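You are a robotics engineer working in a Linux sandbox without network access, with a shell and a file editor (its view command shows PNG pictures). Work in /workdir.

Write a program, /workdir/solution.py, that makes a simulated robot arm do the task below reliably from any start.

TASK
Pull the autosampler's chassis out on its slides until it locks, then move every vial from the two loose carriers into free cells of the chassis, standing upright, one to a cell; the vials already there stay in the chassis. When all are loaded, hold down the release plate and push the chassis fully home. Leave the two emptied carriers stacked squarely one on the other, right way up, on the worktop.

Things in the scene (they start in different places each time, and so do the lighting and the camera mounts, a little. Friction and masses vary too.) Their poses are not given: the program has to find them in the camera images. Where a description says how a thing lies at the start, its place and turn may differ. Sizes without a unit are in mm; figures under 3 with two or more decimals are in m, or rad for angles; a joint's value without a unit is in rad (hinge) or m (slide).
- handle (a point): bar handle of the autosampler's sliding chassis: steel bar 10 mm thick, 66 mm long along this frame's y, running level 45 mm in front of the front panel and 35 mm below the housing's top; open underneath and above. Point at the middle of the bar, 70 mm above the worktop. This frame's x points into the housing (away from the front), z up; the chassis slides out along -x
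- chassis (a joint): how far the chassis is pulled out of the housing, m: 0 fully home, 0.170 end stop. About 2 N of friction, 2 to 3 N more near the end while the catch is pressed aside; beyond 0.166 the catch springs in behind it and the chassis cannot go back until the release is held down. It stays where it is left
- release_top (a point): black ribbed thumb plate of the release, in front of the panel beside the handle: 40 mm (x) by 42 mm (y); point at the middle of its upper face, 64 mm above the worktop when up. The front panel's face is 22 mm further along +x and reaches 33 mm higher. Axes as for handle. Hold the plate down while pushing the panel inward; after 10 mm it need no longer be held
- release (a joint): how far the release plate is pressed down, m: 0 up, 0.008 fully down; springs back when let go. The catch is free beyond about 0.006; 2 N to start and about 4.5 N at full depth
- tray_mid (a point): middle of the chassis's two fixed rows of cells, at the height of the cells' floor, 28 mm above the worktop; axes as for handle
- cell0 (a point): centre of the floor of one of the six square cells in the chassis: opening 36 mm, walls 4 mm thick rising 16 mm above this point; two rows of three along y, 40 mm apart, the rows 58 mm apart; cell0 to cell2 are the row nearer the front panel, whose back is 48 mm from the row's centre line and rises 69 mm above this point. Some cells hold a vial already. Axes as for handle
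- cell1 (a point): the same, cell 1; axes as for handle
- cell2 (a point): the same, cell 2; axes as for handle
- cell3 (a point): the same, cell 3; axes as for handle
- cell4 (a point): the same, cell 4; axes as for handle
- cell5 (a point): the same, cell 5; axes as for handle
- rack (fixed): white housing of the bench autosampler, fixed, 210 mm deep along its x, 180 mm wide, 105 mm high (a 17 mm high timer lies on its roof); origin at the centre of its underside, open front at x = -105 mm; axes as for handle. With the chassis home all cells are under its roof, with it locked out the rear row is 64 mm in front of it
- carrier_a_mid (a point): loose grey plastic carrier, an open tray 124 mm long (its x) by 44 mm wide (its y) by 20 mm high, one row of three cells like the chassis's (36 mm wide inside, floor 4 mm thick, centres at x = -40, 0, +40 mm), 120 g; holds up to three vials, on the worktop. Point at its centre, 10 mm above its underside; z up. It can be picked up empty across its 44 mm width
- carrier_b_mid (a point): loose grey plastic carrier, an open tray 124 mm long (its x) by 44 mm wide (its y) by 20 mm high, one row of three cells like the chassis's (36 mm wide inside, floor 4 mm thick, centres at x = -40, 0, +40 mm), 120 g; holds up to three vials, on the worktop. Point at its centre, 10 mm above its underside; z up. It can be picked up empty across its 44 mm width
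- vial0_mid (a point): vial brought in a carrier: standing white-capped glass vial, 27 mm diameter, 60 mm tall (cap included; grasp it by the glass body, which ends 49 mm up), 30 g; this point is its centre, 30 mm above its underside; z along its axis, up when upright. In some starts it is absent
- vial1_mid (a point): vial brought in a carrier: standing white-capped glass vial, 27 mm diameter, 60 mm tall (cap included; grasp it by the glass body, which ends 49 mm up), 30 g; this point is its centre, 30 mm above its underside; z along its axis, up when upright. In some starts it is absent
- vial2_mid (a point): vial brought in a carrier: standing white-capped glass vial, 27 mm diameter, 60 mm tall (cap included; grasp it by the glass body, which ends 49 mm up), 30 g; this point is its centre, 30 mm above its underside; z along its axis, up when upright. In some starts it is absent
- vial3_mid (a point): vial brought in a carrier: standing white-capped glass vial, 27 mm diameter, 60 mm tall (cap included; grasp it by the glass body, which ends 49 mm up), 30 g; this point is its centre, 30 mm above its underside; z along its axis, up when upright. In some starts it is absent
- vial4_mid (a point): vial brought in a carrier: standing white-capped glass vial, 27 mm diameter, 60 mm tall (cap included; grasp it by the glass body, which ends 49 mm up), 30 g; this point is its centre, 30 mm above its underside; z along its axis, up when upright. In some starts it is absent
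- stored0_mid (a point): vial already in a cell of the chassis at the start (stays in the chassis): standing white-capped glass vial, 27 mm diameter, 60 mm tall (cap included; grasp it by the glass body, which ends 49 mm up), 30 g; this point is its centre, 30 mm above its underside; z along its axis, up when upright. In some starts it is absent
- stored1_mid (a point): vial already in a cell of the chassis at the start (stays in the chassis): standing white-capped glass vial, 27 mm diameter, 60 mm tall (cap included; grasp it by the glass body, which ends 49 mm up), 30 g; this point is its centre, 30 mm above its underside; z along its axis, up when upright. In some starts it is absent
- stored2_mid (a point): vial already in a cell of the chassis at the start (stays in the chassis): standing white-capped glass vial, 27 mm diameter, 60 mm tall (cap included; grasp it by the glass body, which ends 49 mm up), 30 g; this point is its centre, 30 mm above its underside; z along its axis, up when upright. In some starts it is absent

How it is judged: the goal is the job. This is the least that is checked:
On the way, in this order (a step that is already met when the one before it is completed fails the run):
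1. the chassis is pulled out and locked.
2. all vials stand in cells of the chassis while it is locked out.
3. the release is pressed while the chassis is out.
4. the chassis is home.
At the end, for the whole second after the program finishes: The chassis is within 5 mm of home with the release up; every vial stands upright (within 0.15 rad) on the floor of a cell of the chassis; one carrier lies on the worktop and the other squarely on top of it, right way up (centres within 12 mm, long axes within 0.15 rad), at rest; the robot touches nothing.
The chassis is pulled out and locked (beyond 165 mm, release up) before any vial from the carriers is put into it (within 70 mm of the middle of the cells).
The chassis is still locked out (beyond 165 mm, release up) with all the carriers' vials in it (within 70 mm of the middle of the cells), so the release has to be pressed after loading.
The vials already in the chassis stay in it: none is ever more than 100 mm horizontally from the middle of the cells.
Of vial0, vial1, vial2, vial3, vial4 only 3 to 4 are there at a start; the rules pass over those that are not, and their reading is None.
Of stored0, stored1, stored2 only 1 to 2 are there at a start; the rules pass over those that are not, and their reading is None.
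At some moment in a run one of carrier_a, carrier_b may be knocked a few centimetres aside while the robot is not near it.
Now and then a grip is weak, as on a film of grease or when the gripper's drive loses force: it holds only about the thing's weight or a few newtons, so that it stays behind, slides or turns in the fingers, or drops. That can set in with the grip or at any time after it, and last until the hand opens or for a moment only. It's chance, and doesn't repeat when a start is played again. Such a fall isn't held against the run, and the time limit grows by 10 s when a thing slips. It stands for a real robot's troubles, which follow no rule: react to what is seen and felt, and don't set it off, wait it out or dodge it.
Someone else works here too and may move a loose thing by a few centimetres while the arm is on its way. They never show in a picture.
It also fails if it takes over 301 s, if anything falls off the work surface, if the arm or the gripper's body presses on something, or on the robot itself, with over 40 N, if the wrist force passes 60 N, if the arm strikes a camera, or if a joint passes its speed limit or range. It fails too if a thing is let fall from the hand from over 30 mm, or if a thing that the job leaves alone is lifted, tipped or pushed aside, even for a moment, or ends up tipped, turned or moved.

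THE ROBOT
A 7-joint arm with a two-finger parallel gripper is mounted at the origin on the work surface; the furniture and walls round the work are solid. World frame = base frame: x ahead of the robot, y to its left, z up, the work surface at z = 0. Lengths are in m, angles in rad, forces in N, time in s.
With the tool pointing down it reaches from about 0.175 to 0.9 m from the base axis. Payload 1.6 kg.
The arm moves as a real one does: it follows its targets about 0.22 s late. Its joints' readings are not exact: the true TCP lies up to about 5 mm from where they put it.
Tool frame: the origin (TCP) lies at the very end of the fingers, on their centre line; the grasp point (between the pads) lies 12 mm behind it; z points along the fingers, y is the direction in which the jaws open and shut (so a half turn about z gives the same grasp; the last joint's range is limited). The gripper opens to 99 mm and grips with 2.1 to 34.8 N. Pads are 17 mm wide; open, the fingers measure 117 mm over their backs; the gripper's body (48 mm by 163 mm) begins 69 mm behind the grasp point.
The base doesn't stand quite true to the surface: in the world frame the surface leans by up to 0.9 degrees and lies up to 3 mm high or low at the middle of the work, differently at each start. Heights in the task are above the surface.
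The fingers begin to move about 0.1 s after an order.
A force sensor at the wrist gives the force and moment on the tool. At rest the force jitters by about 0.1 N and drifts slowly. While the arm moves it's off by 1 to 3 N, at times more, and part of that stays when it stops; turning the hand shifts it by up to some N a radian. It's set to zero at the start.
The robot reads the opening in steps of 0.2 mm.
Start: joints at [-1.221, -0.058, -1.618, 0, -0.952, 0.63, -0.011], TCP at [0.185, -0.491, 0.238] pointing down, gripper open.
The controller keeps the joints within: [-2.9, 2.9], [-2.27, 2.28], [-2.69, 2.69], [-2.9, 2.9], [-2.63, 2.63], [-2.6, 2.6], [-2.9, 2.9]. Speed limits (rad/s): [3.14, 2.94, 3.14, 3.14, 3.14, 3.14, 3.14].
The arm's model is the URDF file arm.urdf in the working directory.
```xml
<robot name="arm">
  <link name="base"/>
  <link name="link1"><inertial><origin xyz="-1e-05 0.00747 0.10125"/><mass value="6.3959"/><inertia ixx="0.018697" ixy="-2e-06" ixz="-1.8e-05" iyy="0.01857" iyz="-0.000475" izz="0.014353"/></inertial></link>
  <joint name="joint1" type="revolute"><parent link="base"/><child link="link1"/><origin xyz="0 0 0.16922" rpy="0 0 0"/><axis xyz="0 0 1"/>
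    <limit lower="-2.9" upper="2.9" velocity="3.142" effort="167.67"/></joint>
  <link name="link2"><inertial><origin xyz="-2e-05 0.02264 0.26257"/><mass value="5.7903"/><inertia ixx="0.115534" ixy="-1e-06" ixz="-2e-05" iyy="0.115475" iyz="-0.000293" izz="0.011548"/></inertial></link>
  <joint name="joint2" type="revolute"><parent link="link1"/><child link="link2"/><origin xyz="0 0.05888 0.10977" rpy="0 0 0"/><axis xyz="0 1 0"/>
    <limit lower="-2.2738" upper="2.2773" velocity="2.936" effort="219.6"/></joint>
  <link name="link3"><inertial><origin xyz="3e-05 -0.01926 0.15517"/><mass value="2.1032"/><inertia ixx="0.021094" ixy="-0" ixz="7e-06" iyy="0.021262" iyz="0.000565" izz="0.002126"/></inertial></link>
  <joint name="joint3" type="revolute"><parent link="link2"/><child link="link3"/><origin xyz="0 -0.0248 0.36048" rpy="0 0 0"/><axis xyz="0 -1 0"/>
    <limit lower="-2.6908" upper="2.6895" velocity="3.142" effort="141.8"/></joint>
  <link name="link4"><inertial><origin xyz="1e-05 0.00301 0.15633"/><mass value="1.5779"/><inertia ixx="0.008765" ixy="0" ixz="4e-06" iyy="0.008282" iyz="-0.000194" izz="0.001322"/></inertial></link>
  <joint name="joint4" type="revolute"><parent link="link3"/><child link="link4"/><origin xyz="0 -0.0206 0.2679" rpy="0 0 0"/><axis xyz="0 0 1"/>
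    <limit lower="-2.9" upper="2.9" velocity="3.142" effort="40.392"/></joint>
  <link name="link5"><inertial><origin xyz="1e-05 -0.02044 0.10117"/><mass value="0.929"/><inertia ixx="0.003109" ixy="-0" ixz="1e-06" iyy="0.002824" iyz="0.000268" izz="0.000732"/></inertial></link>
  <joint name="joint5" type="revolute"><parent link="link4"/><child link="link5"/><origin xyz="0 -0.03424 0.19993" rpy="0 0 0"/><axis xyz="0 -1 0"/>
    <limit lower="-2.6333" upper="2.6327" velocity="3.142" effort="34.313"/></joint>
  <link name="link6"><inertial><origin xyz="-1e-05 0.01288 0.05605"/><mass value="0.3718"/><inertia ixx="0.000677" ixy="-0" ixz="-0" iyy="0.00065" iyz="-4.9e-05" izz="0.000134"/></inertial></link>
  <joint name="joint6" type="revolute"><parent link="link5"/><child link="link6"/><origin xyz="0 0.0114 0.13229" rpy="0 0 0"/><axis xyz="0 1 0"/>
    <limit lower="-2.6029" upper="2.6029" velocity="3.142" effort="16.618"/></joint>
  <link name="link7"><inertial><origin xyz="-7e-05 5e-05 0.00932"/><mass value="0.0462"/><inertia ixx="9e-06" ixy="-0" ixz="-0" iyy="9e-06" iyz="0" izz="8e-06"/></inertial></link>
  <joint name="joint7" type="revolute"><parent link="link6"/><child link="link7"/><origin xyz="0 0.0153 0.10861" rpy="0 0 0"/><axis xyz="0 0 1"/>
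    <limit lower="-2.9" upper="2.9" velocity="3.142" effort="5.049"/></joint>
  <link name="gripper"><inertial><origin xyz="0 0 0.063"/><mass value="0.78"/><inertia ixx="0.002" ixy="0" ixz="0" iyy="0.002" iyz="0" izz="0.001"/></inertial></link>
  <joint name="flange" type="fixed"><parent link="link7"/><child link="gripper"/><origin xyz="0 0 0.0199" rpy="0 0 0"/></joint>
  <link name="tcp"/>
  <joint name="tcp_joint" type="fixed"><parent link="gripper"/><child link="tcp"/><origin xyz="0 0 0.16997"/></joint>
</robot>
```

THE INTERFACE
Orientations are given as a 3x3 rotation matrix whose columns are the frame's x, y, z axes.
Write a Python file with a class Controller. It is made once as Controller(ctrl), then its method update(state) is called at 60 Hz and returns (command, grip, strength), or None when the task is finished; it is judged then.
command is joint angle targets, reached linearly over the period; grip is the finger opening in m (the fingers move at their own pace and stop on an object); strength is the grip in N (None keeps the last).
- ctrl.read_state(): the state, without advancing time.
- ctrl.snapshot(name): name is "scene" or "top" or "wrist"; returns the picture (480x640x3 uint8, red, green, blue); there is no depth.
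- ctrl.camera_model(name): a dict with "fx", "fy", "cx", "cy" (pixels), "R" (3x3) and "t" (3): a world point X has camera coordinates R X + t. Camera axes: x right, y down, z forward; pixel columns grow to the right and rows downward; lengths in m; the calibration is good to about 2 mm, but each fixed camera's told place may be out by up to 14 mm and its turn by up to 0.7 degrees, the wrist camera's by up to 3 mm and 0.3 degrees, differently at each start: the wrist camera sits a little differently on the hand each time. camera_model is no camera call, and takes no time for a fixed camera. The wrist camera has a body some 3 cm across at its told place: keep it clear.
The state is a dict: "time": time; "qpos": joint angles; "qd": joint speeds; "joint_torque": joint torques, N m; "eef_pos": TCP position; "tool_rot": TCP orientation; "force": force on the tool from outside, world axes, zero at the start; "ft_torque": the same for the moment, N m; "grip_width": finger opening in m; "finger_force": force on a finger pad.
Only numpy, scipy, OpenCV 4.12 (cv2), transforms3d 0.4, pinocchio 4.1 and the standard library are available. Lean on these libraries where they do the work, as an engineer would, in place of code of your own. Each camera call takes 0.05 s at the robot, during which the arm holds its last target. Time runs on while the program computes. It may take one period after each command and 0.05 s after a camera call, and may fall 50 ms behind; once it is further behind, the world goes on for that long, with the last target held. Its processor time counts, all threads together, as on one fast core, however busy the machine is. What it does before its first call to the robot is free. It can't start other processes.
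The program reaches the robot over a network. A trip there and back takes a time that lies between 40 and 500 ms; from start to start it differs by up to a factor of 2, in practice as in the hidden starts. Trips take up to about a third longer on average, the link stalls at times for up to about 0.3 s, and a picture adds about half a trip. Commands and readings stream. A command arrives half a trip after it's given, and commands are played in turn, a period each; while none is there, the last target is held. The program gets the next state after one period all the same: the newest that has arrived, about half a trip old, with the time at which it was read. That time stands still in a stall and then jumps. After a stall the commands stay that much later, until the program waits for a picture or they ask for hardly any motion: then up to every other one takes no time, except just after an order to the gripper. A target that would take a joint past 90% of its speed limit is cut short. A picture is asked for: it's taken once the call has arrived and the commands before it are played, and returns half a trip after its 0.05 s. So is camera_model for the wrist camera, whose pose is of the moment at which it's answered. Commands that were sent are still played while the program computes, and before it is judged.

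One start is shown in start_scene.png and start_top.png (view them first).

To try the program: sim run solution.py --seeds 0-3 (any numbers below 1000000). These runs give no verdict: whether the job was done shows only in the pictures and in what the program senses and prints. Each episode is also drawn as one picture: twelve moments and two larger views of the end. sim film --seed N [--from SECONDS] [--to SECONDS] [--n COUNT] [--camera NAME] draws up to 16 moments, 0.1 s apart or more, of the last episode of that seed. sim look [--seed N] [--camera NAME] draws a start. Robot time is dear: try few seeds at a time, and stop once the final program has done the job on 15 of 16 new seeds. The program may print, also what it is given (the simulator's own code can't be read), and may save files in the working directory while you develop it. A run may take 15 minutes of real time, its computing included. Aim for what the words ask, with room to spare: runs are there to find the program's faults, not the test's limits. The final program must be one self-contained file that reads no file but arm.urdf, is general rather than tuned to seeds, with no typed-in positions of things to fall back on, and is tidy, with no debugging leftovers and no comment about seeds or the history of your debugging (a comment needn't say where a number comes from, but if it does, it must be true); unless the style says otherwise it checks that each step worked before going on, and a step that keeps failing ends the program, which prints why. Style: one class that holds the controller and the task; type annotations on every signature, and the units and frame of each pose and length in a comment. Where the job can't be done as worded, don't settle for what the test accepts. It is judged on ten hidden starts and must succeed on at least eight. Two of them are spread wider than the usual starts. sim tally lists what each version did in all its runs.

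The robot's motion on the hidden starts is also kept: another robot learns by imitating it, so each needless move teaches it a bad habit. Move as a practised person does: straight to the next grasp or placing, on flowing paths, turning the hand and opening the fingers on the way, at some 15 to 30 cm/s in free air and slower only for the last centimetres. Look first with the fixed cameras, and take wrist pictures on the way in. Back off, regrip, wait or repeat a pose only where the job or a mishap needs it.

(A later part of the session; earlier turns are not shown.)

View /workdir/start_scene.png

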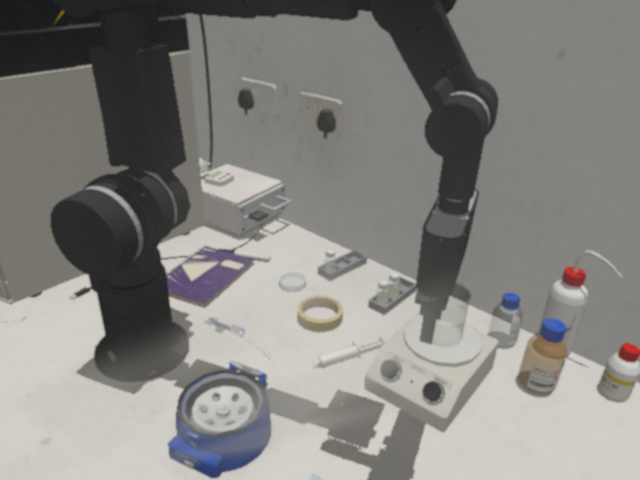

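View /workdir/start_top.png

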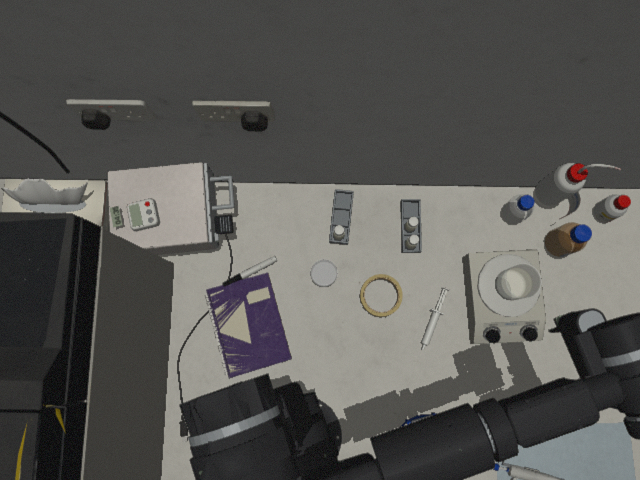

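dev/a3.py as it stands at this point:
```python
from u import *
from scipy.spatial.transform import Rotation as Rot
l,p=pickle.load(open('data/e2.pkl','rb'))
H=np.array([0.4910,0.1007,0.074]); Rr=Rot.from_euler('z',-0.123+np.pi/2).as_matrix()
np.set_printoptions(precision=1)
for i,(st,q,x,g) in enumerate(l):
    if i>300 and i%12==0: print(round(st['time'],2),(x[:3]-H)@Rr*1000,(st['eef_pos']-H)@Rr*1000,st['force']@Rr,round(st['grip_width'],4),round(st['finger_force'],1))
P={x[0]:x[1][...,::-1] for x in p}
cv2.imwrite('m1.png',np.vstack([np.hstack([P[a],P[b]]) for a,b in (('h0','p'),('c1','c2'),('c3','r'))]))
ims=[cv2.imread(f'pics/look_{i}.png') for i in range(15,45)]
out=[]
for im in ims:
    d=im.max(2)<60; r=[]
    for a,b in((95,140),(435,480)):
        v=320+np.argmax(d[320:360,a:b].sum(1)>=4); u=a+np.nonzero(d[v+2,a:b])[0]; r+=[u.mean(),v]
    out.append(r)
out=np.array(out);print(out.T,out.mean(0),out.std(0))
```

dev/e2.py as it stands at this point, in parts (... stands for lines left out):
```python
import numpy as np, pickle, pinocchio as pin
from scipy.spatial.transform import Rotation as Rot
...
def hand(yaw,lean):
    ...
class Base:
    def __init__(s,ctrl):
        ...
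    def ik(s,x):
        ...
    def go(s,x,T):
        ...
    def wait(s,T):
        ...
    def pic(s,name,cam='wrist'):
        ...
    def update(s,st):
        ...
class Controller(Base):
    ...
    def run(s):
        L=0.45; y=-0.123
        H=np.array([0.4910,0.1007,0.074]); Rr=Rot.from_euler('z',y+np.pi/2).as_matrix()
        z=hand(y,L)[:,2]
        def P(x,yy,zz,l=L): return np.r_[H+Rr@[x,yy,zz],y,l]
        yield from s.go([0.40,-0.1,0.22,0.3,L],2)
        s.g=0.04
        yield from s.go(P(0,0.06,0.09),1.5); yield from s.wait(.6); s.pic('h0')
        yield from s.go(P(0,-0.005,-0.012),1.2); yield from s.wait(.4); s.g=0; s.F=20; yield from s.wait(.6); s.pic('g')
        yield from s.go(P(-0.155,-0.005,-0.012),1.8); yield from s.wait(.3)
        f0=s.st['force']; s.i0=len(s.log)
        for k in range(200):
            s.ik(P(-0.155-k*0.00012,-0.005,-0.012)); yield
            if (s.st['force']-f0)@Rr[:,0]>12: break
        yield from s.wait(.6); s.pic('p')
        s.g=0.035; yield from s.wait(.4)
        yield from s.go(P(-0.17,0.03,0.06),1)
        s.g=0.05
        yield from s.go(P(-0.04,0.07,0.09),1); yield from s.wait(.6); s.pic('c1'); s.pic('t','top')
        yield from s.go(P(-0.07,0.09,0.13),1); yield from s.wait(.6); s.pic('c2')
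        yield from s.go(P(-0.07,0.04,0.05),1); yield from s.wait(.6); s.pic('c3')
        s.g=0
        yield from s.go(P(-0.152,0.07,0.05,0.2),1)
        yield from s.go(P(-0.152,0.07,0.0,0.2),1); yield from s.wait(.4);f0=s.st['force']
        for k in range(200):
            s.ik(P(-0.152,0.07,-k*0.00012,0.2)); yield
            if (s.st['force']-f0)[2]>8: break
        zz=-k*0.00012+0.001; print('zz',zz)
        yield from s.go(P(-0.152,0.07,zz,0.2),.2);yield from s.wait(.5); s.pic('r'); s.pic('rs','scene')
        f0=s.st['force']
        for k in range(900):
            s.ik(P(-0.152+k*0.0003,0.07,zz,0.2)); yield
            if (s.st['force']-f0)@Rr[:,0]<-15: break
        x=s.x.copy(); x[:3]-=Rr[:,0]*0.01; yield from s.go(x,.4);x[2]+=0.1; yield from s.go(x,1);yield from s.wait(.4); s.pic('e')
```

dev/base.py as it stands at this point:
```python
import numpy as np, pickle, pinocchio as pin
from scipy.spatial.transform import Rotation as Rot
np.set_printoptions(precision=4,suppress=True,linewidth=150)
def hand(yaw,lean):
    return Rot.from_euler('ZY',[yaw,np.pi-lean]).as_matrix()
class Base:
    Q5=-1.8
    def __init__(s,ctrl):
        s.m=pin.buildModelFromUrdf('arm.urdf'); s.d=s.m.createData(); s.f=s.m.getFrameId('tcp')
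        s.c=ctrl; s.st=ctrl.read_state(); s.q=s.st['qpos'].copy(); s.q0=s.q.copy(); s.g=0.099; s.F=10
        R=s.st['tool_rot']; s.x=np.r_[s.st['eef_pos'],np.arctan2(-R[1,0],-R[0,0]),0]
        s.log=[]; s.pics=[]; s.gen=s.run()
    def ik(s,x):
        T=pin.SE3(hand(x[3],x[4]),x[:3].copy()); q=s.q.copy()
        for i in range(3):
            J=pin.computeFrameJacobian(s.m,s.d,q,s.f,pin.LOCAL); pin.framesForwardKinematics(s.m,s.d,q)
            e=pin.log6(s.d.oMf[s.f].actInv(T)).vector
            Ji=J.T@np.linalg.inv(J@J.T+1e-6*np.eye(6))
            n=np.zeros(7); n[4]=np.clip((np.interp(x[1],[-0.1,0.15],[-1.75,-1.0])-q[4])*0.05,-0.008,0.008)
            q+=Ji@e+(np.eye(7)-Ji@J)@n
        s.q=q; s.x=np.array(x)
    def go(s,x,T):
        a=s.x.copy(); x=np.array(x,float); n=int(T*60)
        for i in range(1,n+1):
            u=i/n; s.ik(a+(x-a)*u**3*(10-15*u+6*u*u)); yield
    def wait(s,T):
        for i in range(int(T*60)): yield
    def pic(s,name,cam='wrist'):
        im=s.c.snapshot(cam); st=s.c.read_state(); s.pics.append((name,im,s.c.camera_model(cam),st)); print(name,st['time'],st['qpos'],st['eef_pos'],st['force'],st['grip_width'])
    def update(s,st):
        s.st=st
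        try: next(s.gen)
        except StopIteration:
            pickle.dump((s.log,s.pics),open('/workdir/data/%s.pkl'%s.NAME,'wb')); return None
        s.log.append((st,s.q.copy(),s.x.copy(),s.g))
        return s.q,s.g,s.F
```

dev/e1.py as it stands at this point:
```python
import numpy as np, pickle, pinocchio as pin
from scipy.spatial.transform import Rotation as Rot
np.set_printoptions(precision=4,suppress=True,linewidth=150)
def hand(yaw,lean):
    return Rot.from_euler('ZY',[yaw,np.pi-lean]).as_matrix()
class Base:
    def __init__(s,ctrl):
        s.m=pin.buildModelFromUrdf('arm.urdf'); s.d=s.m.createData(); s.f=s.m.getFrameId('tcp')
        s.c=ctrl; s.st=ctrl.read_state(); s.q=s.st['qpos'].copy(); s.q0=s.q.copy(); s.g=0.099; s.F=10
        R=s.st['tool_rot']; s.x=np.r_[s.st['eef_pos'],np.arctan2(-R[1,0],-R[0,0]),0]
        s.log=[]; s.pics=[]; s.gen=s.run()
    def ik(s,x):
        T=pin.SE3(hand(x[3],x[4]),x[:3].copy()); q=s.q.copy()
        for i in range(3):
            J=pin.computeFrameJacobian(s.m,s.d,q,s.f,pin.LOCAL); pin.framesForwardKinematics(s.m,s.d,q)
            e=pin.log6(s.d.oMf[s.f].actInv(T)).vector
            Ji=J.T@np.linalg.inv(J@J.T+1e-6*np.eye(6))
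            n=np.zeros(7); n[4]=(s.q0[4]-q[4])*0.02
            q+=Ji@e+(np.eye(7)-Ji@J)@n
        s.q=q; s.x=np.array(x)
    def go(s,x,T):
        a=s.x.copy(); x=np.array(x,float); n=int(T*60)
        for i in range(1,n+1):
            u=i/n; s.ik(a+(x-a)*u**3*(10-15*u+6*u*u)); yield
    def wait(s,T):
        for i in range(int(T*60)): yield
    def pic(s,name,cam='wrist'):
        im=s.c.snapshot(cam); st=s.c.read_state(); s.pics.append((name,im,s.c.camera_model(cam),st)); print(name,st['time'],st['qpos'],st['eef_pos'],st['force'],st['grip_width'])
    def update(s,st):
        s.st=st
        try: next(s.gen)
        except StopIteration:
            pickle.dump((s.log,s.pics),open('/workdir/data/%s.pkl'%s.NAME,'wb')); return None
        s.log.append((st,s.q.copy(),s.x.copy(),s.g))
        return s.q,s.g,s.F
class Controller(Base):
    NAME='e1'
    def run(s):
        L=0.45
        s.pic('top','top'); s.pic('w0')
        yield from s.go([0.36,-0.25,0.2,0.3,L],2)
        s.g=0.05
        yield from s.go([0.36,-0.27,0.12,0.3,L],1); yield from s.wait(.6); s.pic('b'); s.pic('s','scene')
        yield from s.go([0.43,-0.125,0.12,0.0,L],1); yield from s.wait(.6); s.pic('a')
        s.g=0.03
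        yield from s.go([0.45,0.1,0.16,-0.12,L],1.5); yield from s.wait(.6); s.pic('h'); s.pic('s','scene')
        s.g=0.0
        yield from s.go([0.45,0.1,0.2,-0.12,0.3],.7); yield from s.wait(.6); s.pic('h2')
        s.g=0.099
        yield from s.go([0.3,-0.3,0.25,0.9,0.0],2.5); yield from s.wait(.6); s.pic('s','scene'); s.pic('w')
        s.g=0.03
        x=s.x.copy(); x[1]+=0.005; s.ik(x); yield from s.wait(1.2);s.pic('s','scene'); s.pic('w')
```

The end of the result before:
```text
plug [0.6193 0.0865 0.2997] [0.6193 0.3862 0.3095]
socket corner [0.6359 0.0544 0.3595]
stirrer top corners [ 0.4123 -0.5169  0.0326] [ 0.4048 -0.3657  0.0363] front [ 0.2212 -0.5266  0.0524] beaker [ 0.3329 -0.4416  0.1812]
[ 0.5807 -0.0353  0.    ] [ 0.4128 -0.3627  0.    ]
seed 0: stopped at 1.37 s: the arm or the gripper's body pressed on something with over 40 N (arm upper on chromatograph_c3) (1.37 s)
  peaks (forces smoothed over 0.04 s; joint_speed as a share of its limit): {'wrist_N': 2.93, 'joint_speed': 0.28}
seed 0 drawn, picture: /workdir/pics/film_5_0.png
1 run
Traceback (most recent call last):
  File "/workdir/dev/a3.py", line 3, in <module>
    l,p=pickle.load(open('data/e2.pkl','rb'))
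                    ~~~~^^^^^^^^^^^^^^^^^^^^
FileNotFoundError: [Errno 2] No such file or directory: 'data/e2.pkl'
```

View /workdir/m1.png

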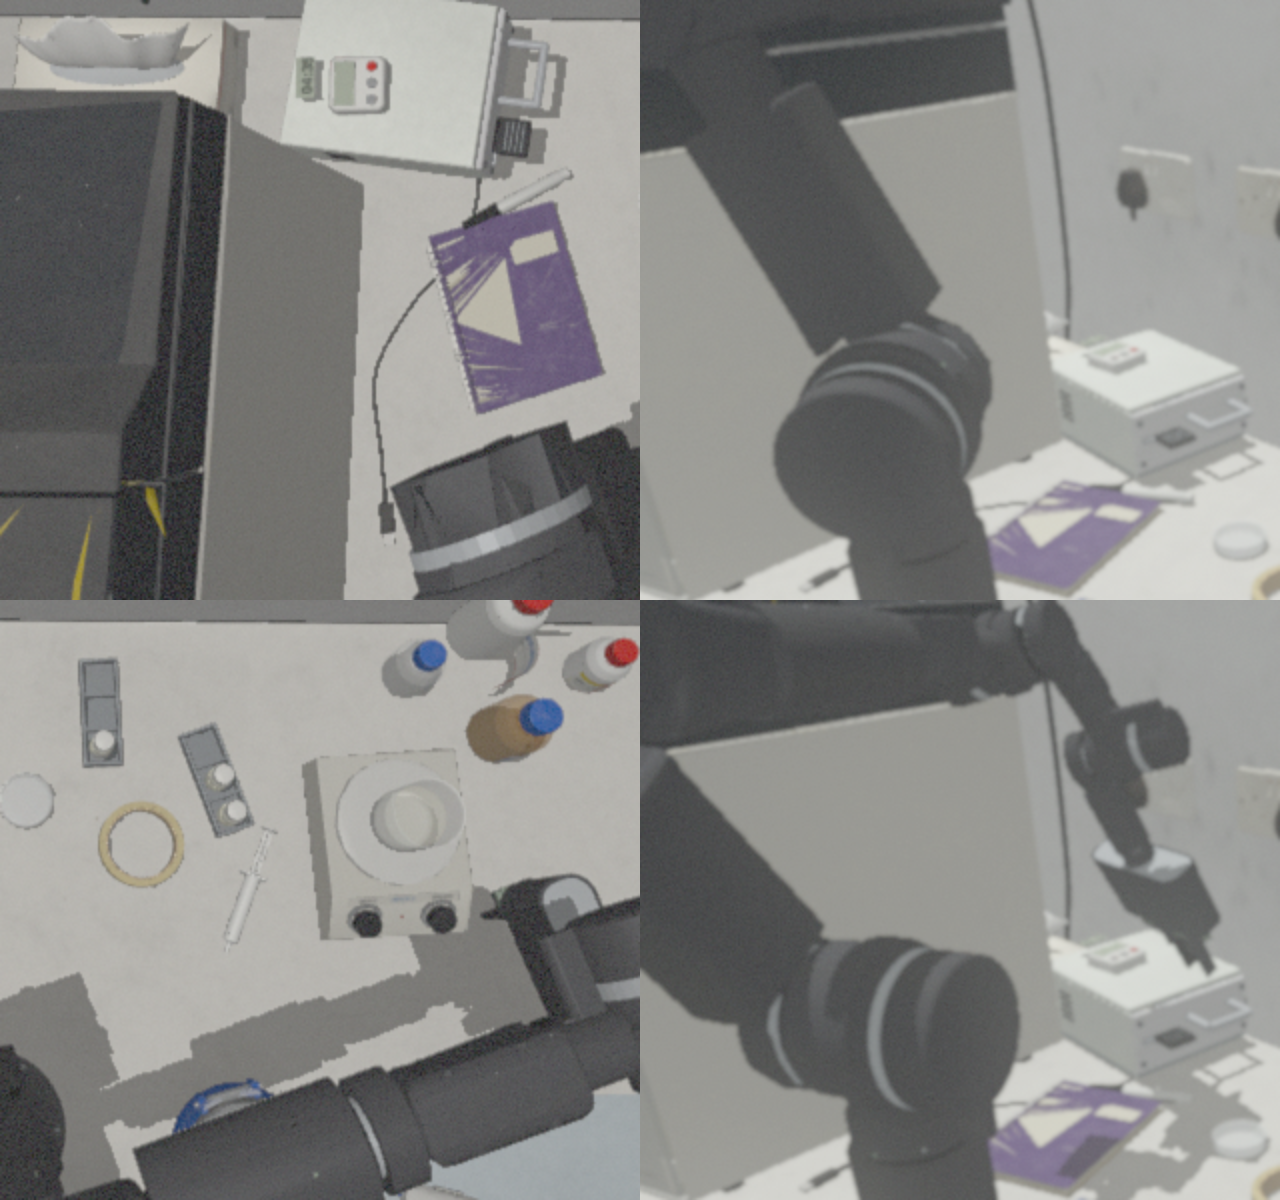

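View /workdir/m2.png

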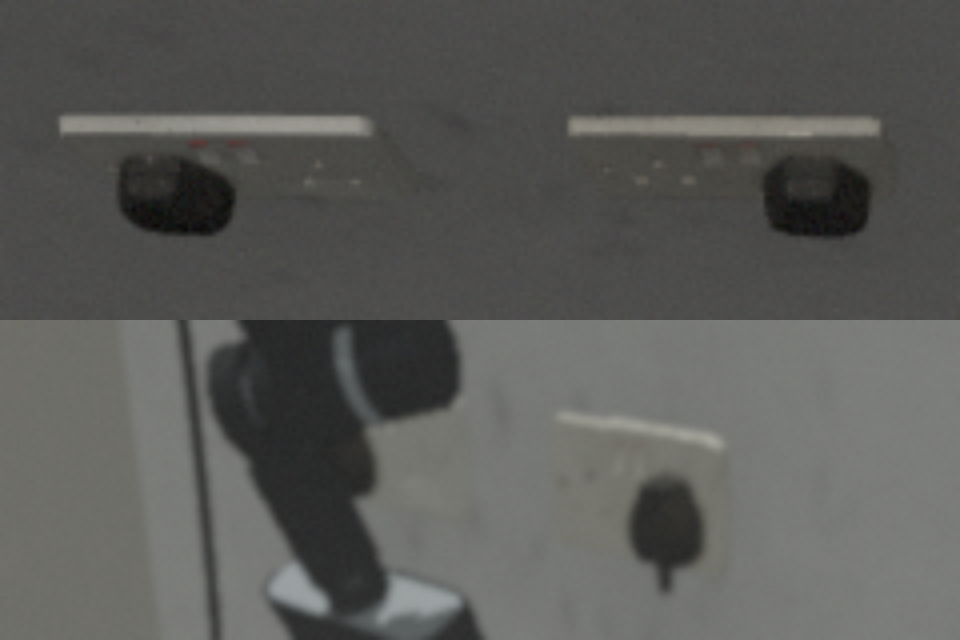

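```bash
cd /workdir; (cat dev/base.py; sed -n '/^class Controller/,$p' dev/e2.py | sed 's/L=0.45/L=0.3/; s/P(0,0.06,0.09)/P(0,0.05,0.09)/; s/-0.005,-0.012/-0.003,-0.012/g; s/,0\.2)/,0.3)/g') > dev/e3.py; grep -n interp dev/e3.py; sim run dev/e3.py --seeds 0;python dev/a3.py
```

View /workdir/m1.png

```text
19:            n=np.zeros(7); n[4]=np.clip((np.interp(x[1],[-0.1,0.15],[-1.75,-1.0])-q[4])*0.05,-0.008,0.008)
seed 0: stopped at 37.88 s: the force at the wrist passed 60 N (37.88 s)
  peaks (forces smoothed over 0.04 s; joint_speed as a share of its limit): {'wrist_N': 60.09, 'joint_speed': 0.51}
  printed:
    h0 4.2917 [ 0.3516 -0.3796 -2.038  -0.1444 -1.1754  0.0429  0.5067] [0.4414 0.1067 0.164 ] [-2.0417 -0.4937 -0.6883] 0.039919
    g 6.8833 [ 0.2945 -0.0871 -2.0098 -0.1482 -1.1237 -0.1752  0.4875] [0.4941 0.1003 0.0623] [-4.5897  0.6652  4.3758] 0.009614000000000001
    p 13.2333 [-0.1901  0.0514 -1.9054  0.0423 -1.6698 -0.788  -0.0856] [ 0.4747 -0.0697  0.061 ] [  9.2581  24.3658 -10.7901] 0.009614000000000001
    c1 16.675 [ 0.267  -0.4265 -2.0601 -0.1195 -1.3497 -0.1175  0.4144] [0.4166 0.0694 0.1638] [-2.0594 -0.4968 -0.4689] 0.049951
    t 17.0417 [ 0.2674 -0.4271 -2.0603 -0.1195 -1.3494 -0.1173  0.4144] [0.4166 0.0696 0.164 ] [-2.1429 -0.7517 -0.5266] 0.049951
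    c2 18.8833 [ 0.1916 -0.5798 -2.08   -0.0937 -1.326   0.0305  0.3213] [0.3931 0.0423 0.2039] [-1.7382 -0.7523 -0.5027] 0.049951
    c3 20.875 [ 0.1461 -0.3247 -2.0688 -0.0879 -1.306  -0.1973  0.2969] [0.4428 0.0362 0.1242] [-1.6346 -0.7988 -0.4559] 0.049951
    zz -0.014960000000000001
    r 26.5917 [-0.1147 -0.2118 -2.1345 -0.0036 -1.5784 -0.6603  0.0099] [ 0.4032 -0.0418  0.0613] [-10.3943   1.3465  28.3554] 0.000418
    rs 26.9167 [-0.1147 -0.2119 -2.1345 -0.0036 -1.5784 -0.6604  0.0099] [ 0.4032 -0.0418  0.0613] [-10.2554   1.4434  28.1661] 0.000418
seed 0 drawn, picture: /workdir/pics/film_6_0.png
1 run
Traceback (most recent call last):
  File "/workdir/dev/a3.py", line 3, in <module>
    l,p=pickle.load(open('data/e2.pkl','rb'))
                    ~~~~^^^^^^^^^^^^^^^^^^^^
FileNotFoundError: [Errno 2] No such file or directory: 'data/e2.pkl'
```

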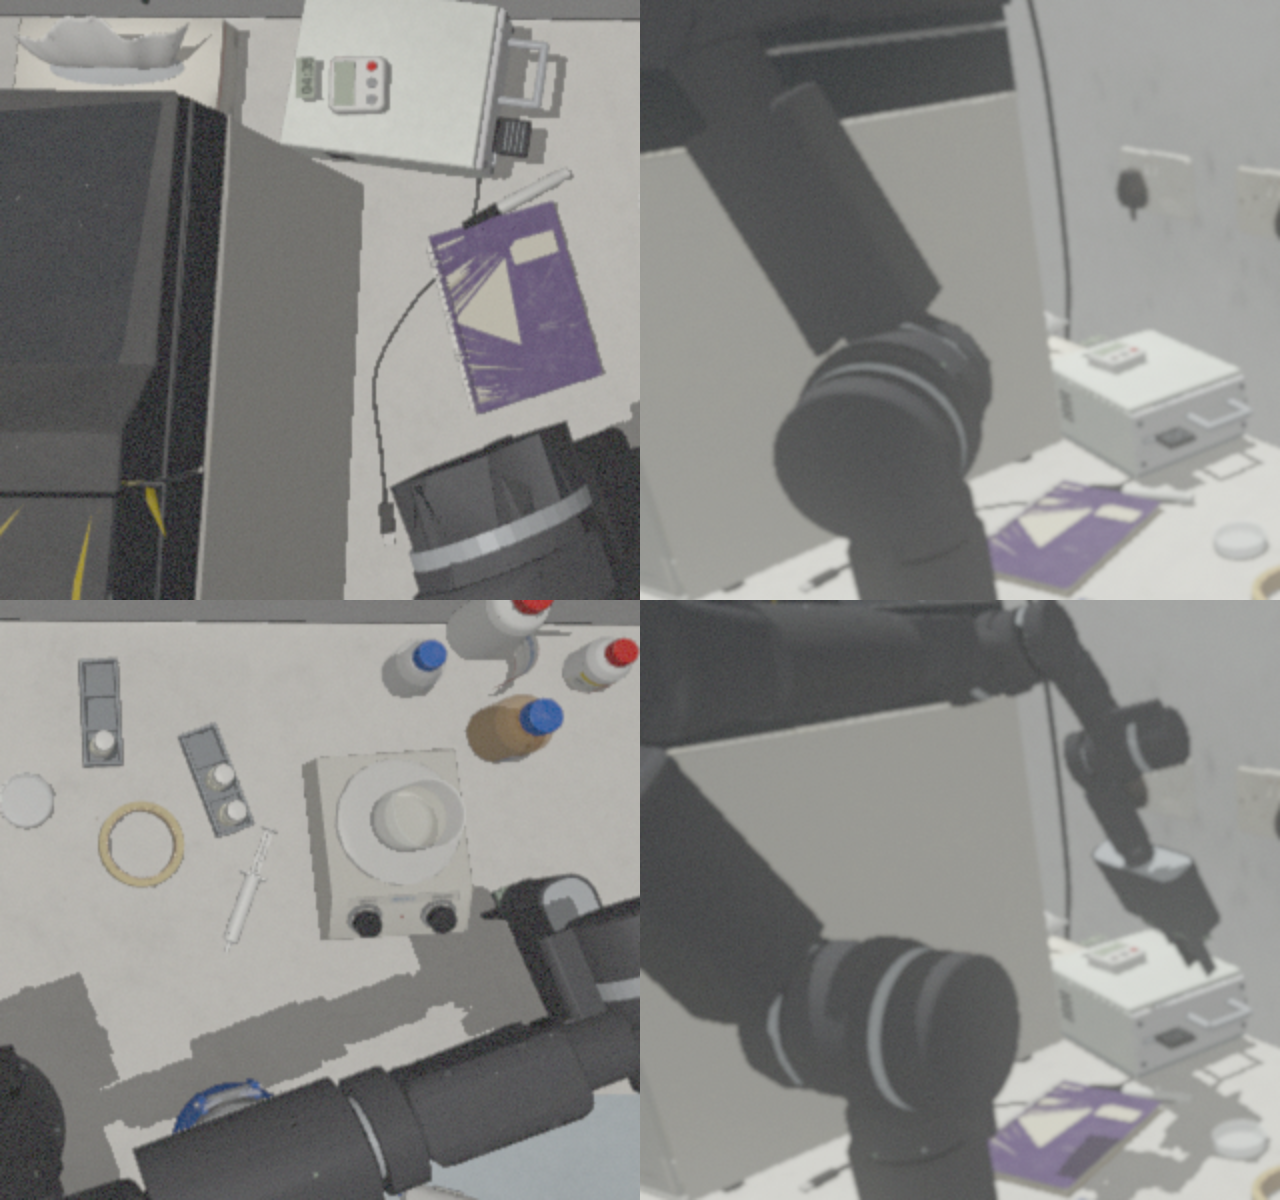

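```bash
cd /workdir; python - <<'E'
s=open('dev/e3.py').read()
s=s.replace("s.log.append((st,s.q.copy(),s.x.copy(),s.g))","s.log.append((st,s.q.copy(),s.x.copy(),s.g))\n        if len(s.log)%600==0: pickle.dump((s.log,s.pics),open('/workdir/data/e2.pkl','wb'))")
s=s[:s.index('class Controller')]+'''class Controller(Base):
    NAME='e2'
    def creep(s,d,lead,v,n):
        a=s.x.copy(); t=0
        for k in range(n):
            t=max(t,min(t+v/60,(s.st['eef_pos']-a[:3])@d+lead)); x=a.copy(); x[:3]+=d*t; s.ik(x); yield
            if abs((s.st['force']-s.f0)@d)>14: break
    def run(s):
        L=0.3; y=-0.123
        H=np.array([0.4910,0.1007,0.074]); Rr=Rot.from_euler('z',y+np.pi/2).as_matrix()
        def P(x,yy,zz,l=L): return np.r_[H+Rr@[x,yy,zz],y,l]
        yield from s.go([0.40,-0.1,0.22,0.,L],2)
        s.g=0.04
        yield from s.go(P(0,0.03,0.08),1.5); yield from s.wait(.6); s.pic('h0')
        yield from s.go(P(0,-0.003,-0.012),1.2); yield from s.wait(.4); s.g=0; s.F=6; yield from s.wait(.6); s.pic('g')
        yield from s.go(P(-0.16,-0.003,-0.012),1.8); yield from s.wait(.3)
        s.f0=s.st['force']
        yield from s.creep(-Rr[:,0],0.004,0.015,130)
        yield from s.wait(.6); s.pic('p')
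        s.g=0.035; yield from s.wait(.4)
        yield from s.go(P(-0.17,0.01,0.06),1)
        s.g=0.05
        yield from s.go(P(-0.04,0.05,0.09),1); yield from s.wait(.6); s.pic('c1'); s.pic('t','top')
        yield from s.go(P(-0.07,0.08,0.11),1); yield from s.wait(.6); s.pic('c2')
        yield from s.go(P(-0.07,0.025,0.05),1); yield from s.wait(.6); s.pic('c3')
        s.g=0.02; s.F=6
        yield from s.go(P(-0.152,0.07,0.05),1)
        yield from s.go(P(-0.152,0.07,0.0),1); yield from s.wait(.4);s.f0=s.st['force']
        yield from s.creep(np.array([0,0,-1.]),0.003,0.01,100)
        yield from s.creep(np.array([0,0,-1.]),0.001,0.01,150)
        zz=s.st['eef_pos'][2]-H[2]+0.0003; print('zz',zz)
        yield from s.go(P(-0.152,0.07,zz),.2);yield from s.wait(.5); s.pic('r'); s.pic('rs','scene')
        s.f0=s.st['force']
        yield from s.creep(Rr[:,0],0.004,0.02,150)
        if s.st['eef_pos']@Rr[:,0]-H@Rr[:,0]>-0.137:
            yield from s.go(P(0.012,0.07,zz),2);yield from s.wait(.5);s.f0=s.st['force']
            yield from s.creep(Rr[:,0],0.003,0.02,250)
        x=s.x.copy(); x[:3]-=Rr[:,0]*0.01; yield from s.go(x,.4);x[2]+=0.1; yield from s.go(x,1);yield from s.wait(.4); s.pic('e')
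'''
open('dev/e3.py','w').write(s)
E
sim run dev/e3.py --seeds 0;python dev/a3.py
```

View /workdir/m1.png

```text
seed 0: ran (32.95 s, 0.07 s of it while the program computed)
  peaks (forces smoothed over 0.04 s; joint_speed as a share of its limit): {'wrist_N': 17.27, 'joint_speed': 0.34}
  printed:
    h0 4.2917 [ 0.3268 -0.3058 -2.0014 -0.1396 -1.1786 -0.0006  0.4862] [0.4612 0.1042 0.154 ] [-2.0664 -0.492  -0.6921] 0.039919
    g 6.8833 [ 0.2946 -0.085  -2.0078 -0.1483 -1.1289 -0.1807  0.4877] [0.4941 0.1003 0.0623] [-3.941   0.3583  3.4904] 0.009823
    p 12.125 [-0.1877  0.0501 -1.9064  0.0315 -1.6671 -0.7861 -0.0788] [ 0.4744 -0.0725  0.061 ] [  6.6623  10.5664 -10.811 ] 0.015466
    c1 15.5167 [ 0.2435 -0.3605 -2.0126 -0.1135 -1.3506 -0.1394  0.392 ] [0.4365 0.0669 0.1637] [-2.2998 -1.0129 -0.4427] 0.049951
    t 15.8917 [ 0.2439 -0.3613 -2.0129 -0.1135 -1.3502 -0.1391  0.392 ] [0.4365 0.0671 0.164 ] [-1.8166 -0.8459 -0.6002] 0.049951
    c2 17.7417 [ 0.1813 -0.5265 -2.086  -0.0921 -1.3292 -0.0328  0.3164] [0.403  0.0411 0.1839] [-2.2222 -0.9407 -0.8807] 0.049951
    c3 19.7 [ 0.1344 -0.2717 -2.0274 -0.0847 -1.3153 -0.2192  0.2851] [0.4576 0.0343 0.1242] [-1.8442 -0.4098 -0.7379] 0.049951
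    zz -0.011605356534033795
    r 26.4083 [-0.1147 -0.2159 -2.1348 -0.0032 -1.5766 -0.6544  0.0099] [ 0.4029 -0.0416  0.0623] [-4.727   0.9903  9.1411] 0.020064000000000002
    rs 26.7917 [-0.1147 -0.2159 -2.1348 -0.0032 -1.5766 -0.6544  0.0099] [ 0.4029 -0.0416  0.0623] [-4.7827  1.0201  9.0804] 0.020064000000000002
    e 31.3917 [-0.1036 -0.3878 -2.0327 -0.0063 -1.5984 -0.4008  0.0208] [ 0.4029 -0.0385  0.1613] [-1.8081 -0.5794 -0.6082] 0.020064000000000002
seed 0 drawn, picture: /workdir/pics/film_7_0.png
1 run
5.53 [ -0.   -2.9 -11.7] [-0.5  7.6 13.5] [-1.3  1.9  0.1] 0.0399 0.0
5.73 [ -0.  -3. -12.] [-0.4  0.7 -5.5] [-1.2  1.   0.1] 0.0399 0.0
5.93 [ -0.  -3. -12.] [  0.   -2.4 -10.6] [-0.7  1.4 -0.5] 0.0399 0.0
6.13 [ -0.  -3. -12.] [  0.2  -3.2 -11. ] [-0.8  1.9 -0.8] 0.0399 0.0
6.33 [ -0.  -3. -12.] [  0.1  -3.1 -11.5] [-0.9  1.8 -0.6] 0.0309 0.0
6.53 [ -0.  -3. -12.] [ -0.   -3.1 -11.7] [-0.   2.9  0.8] 0.0098 6.0
7.12 [ -0.4  -3.  -12. ] [ -0.   -3.1 -11.7] [-0.3  4.3  4.8] 0.0098 6.0
7.32 [ -6.6  -3.  -12. ] [ -0.   -3.1 -11.7] [0.  4.2 4.1] 0.0098 6.0
7.53 [-23.4  -3.  -12. ] [ -1.3  -3.1 -11.8] [2.1 4.8 5.3] 0.0098 6.0
7.71 [-50.3  -3.  -12. ] [ -8.9  -3.2 -11.8] [2.8 5.7 4.9] 0.0098 6.0
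7.92 [-82.8  -3.  -12. ] [-29.3  -3.4 -12. ] [3.4 4.1 2.6] 0.0098 6.0
8.12 [-114.7   -3.   -12. ] [-57.2  -3.7 -12.2] [2.5 2.7 0.6] 0.0098 6.0
8.32 [-140.2   -3.   -12. ] [-89.   -4.  -12.4] [ 0.5 -0.8 -3.3] 0.0098 6.0
8.53 [-155.1   -3.   -12. ] [-118.5   -4.3  -12.6] [ 2.6 -1.8 -7.1] 0.0098 6.0
8.72 [-159.9   -3.   -12. ] [-141.8   -4.5  -12.8] [ 1.5 -4.  -7. ] 0.0098 6.0
8.92 [-160.   -3.  -12.] [-153.5   -4.6  -12.9] [ 5.6 -3.4 -7.3] 0.0098 6.0
9.12 [-160.2   -3.   -12. ] [-159.    -4.6  -13. ] [ 2.6 -3.4 -6.6] 0.0098 6.0
9.32 [-163.2   -3.   -12. ] [-159.7   -4.6  -13. ] [ 3.1 -4.2 -9.4] 0.0098 6.0
9.52 [-164.5   -3.   -12. ] [-160.9   -4.6  -12.9] [  3.1  -4.6 -10.8] 0.0098 6.0
9.72 [-167.1   -3.   -12. ] [-163.1   -4.7  -13. ] [  2.6  -4.3 -10.2] 0.0098 6.0
9.93 [-168.7   -3.   -12. ] [-164.7   -4.7  -13. ] [  2.8  -4.8 -10.3] 0.0098 6.0
10.12 [-170.7   -3.   -12. ] [-166.7   -4.7  -13. ] [  2.8  -5.  -10.4] 0.0098 6.0
10.32 [-173.   -3.  -12.] [-169.    -4.7  -13. ] [  1.3  -5.  -10.5] 0.0098 6.0
10.53 [-175.1   -3.   -12. ] [-171.1   -4.7  -13. ] [  2.1  -4.9 -10.9] 0.0098 6.0
10.72 [-175.1   -3.   -12. ] [-171.1   -4.7  -13. ] [  9.3  -5.1 -10.4] 0.0098 6.0
10.93 [-175.8   -3.   -12. ] [-171.8   -4.7  -13. ] [ 11.2  -5.1 -10.5] 0.0111 6.0
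11.12 [-176.2   -3.   -12. ] [-172.2   -4.7  -13. ] [ 11.3  -5.1 -10.5] 0.0121 6.0
11.32 [-176.7   -3.   -12. ] [-172.9   -4.7  -13. ] [ 11.2  -4.8 -10.8] 0.0134 6.0
11.51 [-176.7   -3.   -12. ] [-173.4   -4.7  -13. ] [ 11.3  -5.1 -11. ] 0.0144 6.0
11.72 [-176.7   -3.   -12. ] [-173.8   -4.7  -13. ] [ 11.3  -5.1 -10.6] 0.0153 6.0
12.3 [-176.7   -3.   -12. ] [-173.9   -4.7  -13. ] [ 11.4  -5.2 -10.9] 0.0155 6.0
12.49 [-176.7   -3.   -12. ] [-173.9   -4.7  -13. ] [ 11.4  -5.3 -10.7] 0.0155 6.0
12.69 [-176.7   -3.   -11.9] [-177.4   -2.6  -12.7] [-0.8  1.8 -0.7] 0.0343 0.0
12.89 [-176.    -1.7   -4.5] [-177.5   -2.9  -12.2] [-0.7  1.7 -0.6] 0.0349 0.0
13.07 [-174.     2.3   17.3] [-177.5   -2.5  -11.2] [-0.6  1.2 -0.8] 0.0349 0.0
13.28 [-171.6    6.9   43.1] [-176.1   -0.5   -1.5] [-0.8  2.2 -1.8] 0.0349 0.0
13.5 [-170.2    9.7   58.1] [-173.5    2.9   23.2] [-0.4  2.3 -0.8] 0.0349 0.0
13.69 [-169.8   10.    60. ] [-171.4    6.6   45.3] [-0.4  1.8 -0.3] 0.0349 0.0
13.88 [-156.5   14.1   63.1] [-170.3    8.7   57.1] [-0.9  2.3 -0.4] 0.0349 0.0
14.09 [-117.1   26.3   72.2] [-167.9   10.7   59.5] [-1.1  2.4 -0.2] 0.0495 0.0
14.29 [-70.6  40.6  82.9] [-148.9   16.9   63.6] [-0.9  1.5 -0.3] 0.05 0.0
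14.49 [-43.5  48.9  89.2] [-109.4   28.4   72.9] [-0.4  1.9 -0.2] 0.05 0.0
14.69 [-40.  50.  90.] [-67.9  40.7  83.1] [-0.6  1.9 -0.6] 0.05 0.0
14.9 [-40.  50.  90.] [-45.   48.1  88.6] [-1.   2.2 -0.9] 0.05 0.0
15.1 [-40.  50.  90.] [-40.6  49.9  90.1] [-0.6  2.  -0.2] 0.05 0.0
15.91 [-40.  50.  90.] [-40.  50.  90.] [-0.9  1.9 -0.6] 0.05 0.0
16.11 [-43.1  53.1  92.1] [-40.  50.  90.] [-1.1  1.8 -0.6] 0.05 0.0
16.32 [-52.2  62.2  98.1] [-40.5  50.8  90. ] [-0.9  1.8 -0.5] 0.05 0.0
16.52 [-62.9  72.9 105.3] [-45.   55.2  93.3] [-0.1  1.8 -0.5] 0.05 0.0
16.73 [-69.2  79.2 109.5] [-52.8  62.2  99.3] [ 0.1  1.7 -0.9] 0.05 0.0
16.93 [-70.  80. 110.] [-62.   71.6 104.9] [-1.1  1.2 -0.9] 0.05 0.0
17.12 [-70.  80. 110.] [-67.8  77.4 109.1] [-0.6  1.8  0.2] 0.05 0.0
17.32 [-70.  80. 110.] [-69.6  79.5 109.6] [-0.9  2.  -0.8] 0.05 0.0
17.89 [-70.   79.9 109.9] [-70.  80. 110.] [-0.9  2.  -0.9] 0.05 0.0
18.08 [-70.   74.3 103.8] [-70.  80. 110.] [-1.   1.8 -1. ] 0.05 0.0
18.27 [-70.   57.6  85.6] [-70.1  79.5 109.4] [-1.2  2.1 -0.7] 0.05 0.0
18.48 [-70.   37.9  64.1] [-70.   71.1 100.3] [-1.4  2.  -0.9] 0.05 0.0
18.7 [-70.   26.5  51.6] [-70.1  53.2  79.8] [-1.2  1.3 -0.8] 0.05 0.0
18.89 [-70.  25.  50.] [-70.3  37.3  60.9] [-0.7  1.1 -0.6] 0.05 0.0
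19.1 [-70.  25.  50.] [-70.3  28.2  50.8] [-0.9  1.7 -0.6] 0.05 0.0
19.3 [-70.  25.  50.] [-69.9  25.4  50.8] [-0.7  2.2 -0.6] 0.05 0.0
19.85 [-70.1  25.1  50. ] [-70.   25.   50.1] [-0.7  1.9 -0.5] 0.05 0.0
20.05 [-78.5  29.7  50. ] [-70.  25.  50.] [-0.7  1.9 -0.5] 0.0497 0.0
20.26 [-103.4   43.3   50. ] [-71.6  25.8  50. ] [-0.6  1.6 -0.5] 0.0211 0.0
20.45 [-132.7   59.4   50. ] [-83.5  32.3  49.7] [ 0.   2.1 -0.8] 0.0201 0.0
20.65 [-149.8   68.8   50. ] [-108.7   45.8   50.2] [-1.2  1.2 -1. ] 0.0201 0.0
20.85 [-152.    70.    49.9] [-134.8   59.8   50.6] [-1.4  1.7  0.2] 0.0201 0.0
21.06 [-152.    70.    44.8] [-148.9   67.7   50.5] [-1.4  2.  -0.6] 0.0201 0.0
21.26 [-152.    70.    29.7] [-151.2   69.6   48.7] [-0.8  1.4 -0. ] 0.0201 0.0
21.45 [-152.    70.    11.8] [-151.6   69.    42.4] [-0.7  2.  -0.4] 0.0201 0.0
21.64 [-152.    70.     1.3] [-151.8   70.2   27.2] [ 0.1  1.8 -0.7] 0.0201 0.0
21.86 [-152.   70.    0.] [-151.9   70.5    9.9] [-1.1  1.4 -0.1] 0.0201 0.0
22.06 [-152.   70.    0.] [-151.9   70.     2. ] [-0.8  1.9 -0.3] 0.0201 0.0
22.15 [-152.    70.    -0.5] [-151.9   70.     0.8] [-0.7  1.9 -0.8] 0.0201 0.0
22.44 [-152.    70.    -2.5] [-151.9   69.9    0.3] [-0.6  1.8 -0.6] 0.0201 0.0
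22.65 [-152.    70.    -3.2] [-151.9   70.    -0.2] [-0.8  2.  -0.5] 0.0201 0.0
22.86 [-152.    70.    -4.9] [-151.9   70.2   -2. ] [-0.3  1.5 -0.6] 0.0201 0.0
23.06 [-152.   70.   -6.] [-151.9   70.1   -3. ] [-1.1  2.4  1.2] 0.0201 0.7
23.25 [-152.    70.    -7.1] [-151.9   70.    -4.1] [-0.8  3.   1.4] 0.0201 0.9
23.46 [-152.    70.    -8.3] [-151.9   70.    -5.3] [-0.8  3.5  1.8] 0.0201 1.1
23.65 [-152.    70.    -9.5] [-151.9   70.    -6.5] [-1.2  3.7  1.9] 0.0201 1.2
23.86 [-152.    70.   -10.7] [-151.9   70.    -7.8] [-0.8  3.5  2.3] 0.0201 1.4
24.05 [-152.    70.   -10.9] [-152.   70.   -9.] [-0.4  3.7  2.2] 0.0201 1.6
24.06 [-152.    70.   -10.9] [-152.   70.   -9.] [-0.5  3.7  2.2] 0.0201 1.6
24.45 [-152.    70.   -11.7] [-152.    70.   -10.7] [-0.6  3.4  3.2] 0.0201 1.8
24.66 [-152.    70.   -11.9] [-152.    70.   -10.9] [-0.1  3.4  3.3] 0.0201 1.9
24.85 [-152.    70.   -12.4] [-152.    69.9  -11.4] [-0.1  4.   4.7] 0.0201 2.6
25.05 [-152.    70.   -12.6] [-152.    69.9  -11.6] [-0.2  4.8  8.3] 0.0201 4.4
25.25 [-152.    70.   -12.8] [-152.    69.9  -11.8] [-0.4  5.6 11.3] 0.0201 5.9
25.45 [-152.    70.   -12.9] [-152.    69.9  -11.9] [-0.2  6.2 13.2] 0.0201 6.9
25.66 [-152.    70.   -11.6] [-152.    69.9  -12. ] [-0.2  6.5 14.6] 0.0201 7.6
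25.84 [-152.    70.   -11.6] [-152.    69.9  -11.9] [ 0.   6.  12.8] 0.0201 6.5
26.06 [-152.    70.   -11.6] [-152.    69.9  -11.7] [0.3 5.1 9.9] 0.0201 5.0
26.9 [-149.7   70.   -11.6] [-152.    69.9  -11.7] [0.2 4.9 9.2] 0.0201 4.8
26.92 [-148.1   70.   -11.6] [-152.1   69.9  -11.7] [0.4 4.8 9.2] 0.0201 4.8
27.3 [-147.9   70.   -11.6] [-151.9   70.   -11.6] [-2.6  3.8  8.2] 0.0201 4.4
27.5 [-146.3   70.   -11.6] [-150.3   70.   -11.4] [-2.5  4.1  6.8] 0.0201 3.4
27.69 [-145.4   70.   -11.6] [-149.4   70.   -11.4] [-2.8  4.3  6.4] 0.0201 3.5
27.89 [-144.9   70.   -11.6] [-148.9   70.   -11.4] [-3.   4.4  6.7] 0.0201 3.6
28.09 [-143.5   70.   -11.6] [-147.5   70.   -11.4] [-2.8  4.3  6.7] 0.0201 3.6
28.29 [-142.8   70.   -11.6] [-146.8   70.   -11.4] [-2.8  4.6  6.8] 0.0201 3.6
28.42 [-142.3   70.   -11.6] [-146.3   70.   -11.4] [-2.9  4.7  7.1] 0.0201 3.6
28.7 [-141.6   70.   -11.6] [-144.7   70.   -11.4] [-2.8  4.1  7. ] 0.0201 3.7
28.89 [-140.1   70.   -11.6] [-144.1   70.1  -11.4] [-2.8  4.3  6.9] 0.0201 3.7
29.1 [-139.7   70.   -11.6] [-143.7   70.   -11.4] [-2.8  4.4  7. ] 0.0201 3.7
29.3 [-138.9   70.   -11.6] [-142.7   70.1  -11.4] [-3.   4.6  7.1] 0.0201 3.8
29.5 [-144.7   70.   -11.6] [-141.5   70.1  -11.4] [-2.7  4.6  7. ] 0.0201 3.8
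29.69 [-148.9   70.   -11.6] [-141.1   70.1  -11.4] [-3.   4.5  6.7] 0.0201 3.8
29.89 [-148.9   70.    -4.5] [-140.8   70.1  -11.4] [-0.5  4.5  6.4] 0.0201 3.6
30.1 [-148.9   70.    23.1] [-144.7   70.   -11.4] [0.7 4.7 6.7] 0.0201 3.4
30.15 [-148.9   70.    59.5] [-146.2   70.   -11.5] [0.9 4.6 7.5] 0.0201 3.8
30.49 [-148.9   70.    83.8] [-148.8   70.4   -3.3] [ 0.6  1.2 -0.2] 0.0201 0.4
30.69 [-148.9   70.    88.4] [-149.3   70.    23.5] [-0.3  2.7 -0.3] 0.0201 0.0
30.89 [-148.9   70.    88.4] [-149.2   68.5   58.2] [-0.9  2.4 -0.3] 0.0201 0.0
[[111.  111.  113.  116.5 108.6 118.5 110.5 114.5 117.6 119.5 110.  113.  115.5 111.5 113.5 114.5 106.  114.5 109.5 113.  107.5 115.5 115.  109.
  114.  114.  108.5 110.  115.5 112.1]
 [335.  336.  324.  333.  335.  330.  331.  329.  339.  327.  337.  334.  330.  322.  331.  322.  321.  323.  327.  340.  327.  326.  330.  333.
  335.  330.  331.  331.  323.  334. ]
 [454.  455.5 451.5 458.5 452.  463.  452.1 455.5 452.  463.5 455.5 450.4 460.5 456.5 453.  452.  449.5 453.  450.5 457.  449.5 461.5   nan 454.
  454.  458.  437.  450.5 460.  449. ]
 [336.  335.  323.  334.  335.  328.  333.  328.  357.  329.  337.  342.  329.  323.  330.  322.  322.  324.  328.  341.  328.  326.  320.  332.
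  333.  330.  336.  331.  324.  332. ]] [112.8 330.2   nan 330.9] [3.3 5.1 nan 7.3]
/workdir/dev/a3.py:15: RuntimeWarning: Mean of empty slice.
  v=320+np.argmax(d[320:360,a:b].sum(1)>=4); u=a+np.nonzero(d[v+2,a:b])[0]; r+=[u.mean(),v]
numpy/_core/_methods.py:144: RuntimeWarning: invalid value encountered in scalar divide
  ret = ret.dtype.type(ret / rcount)
```

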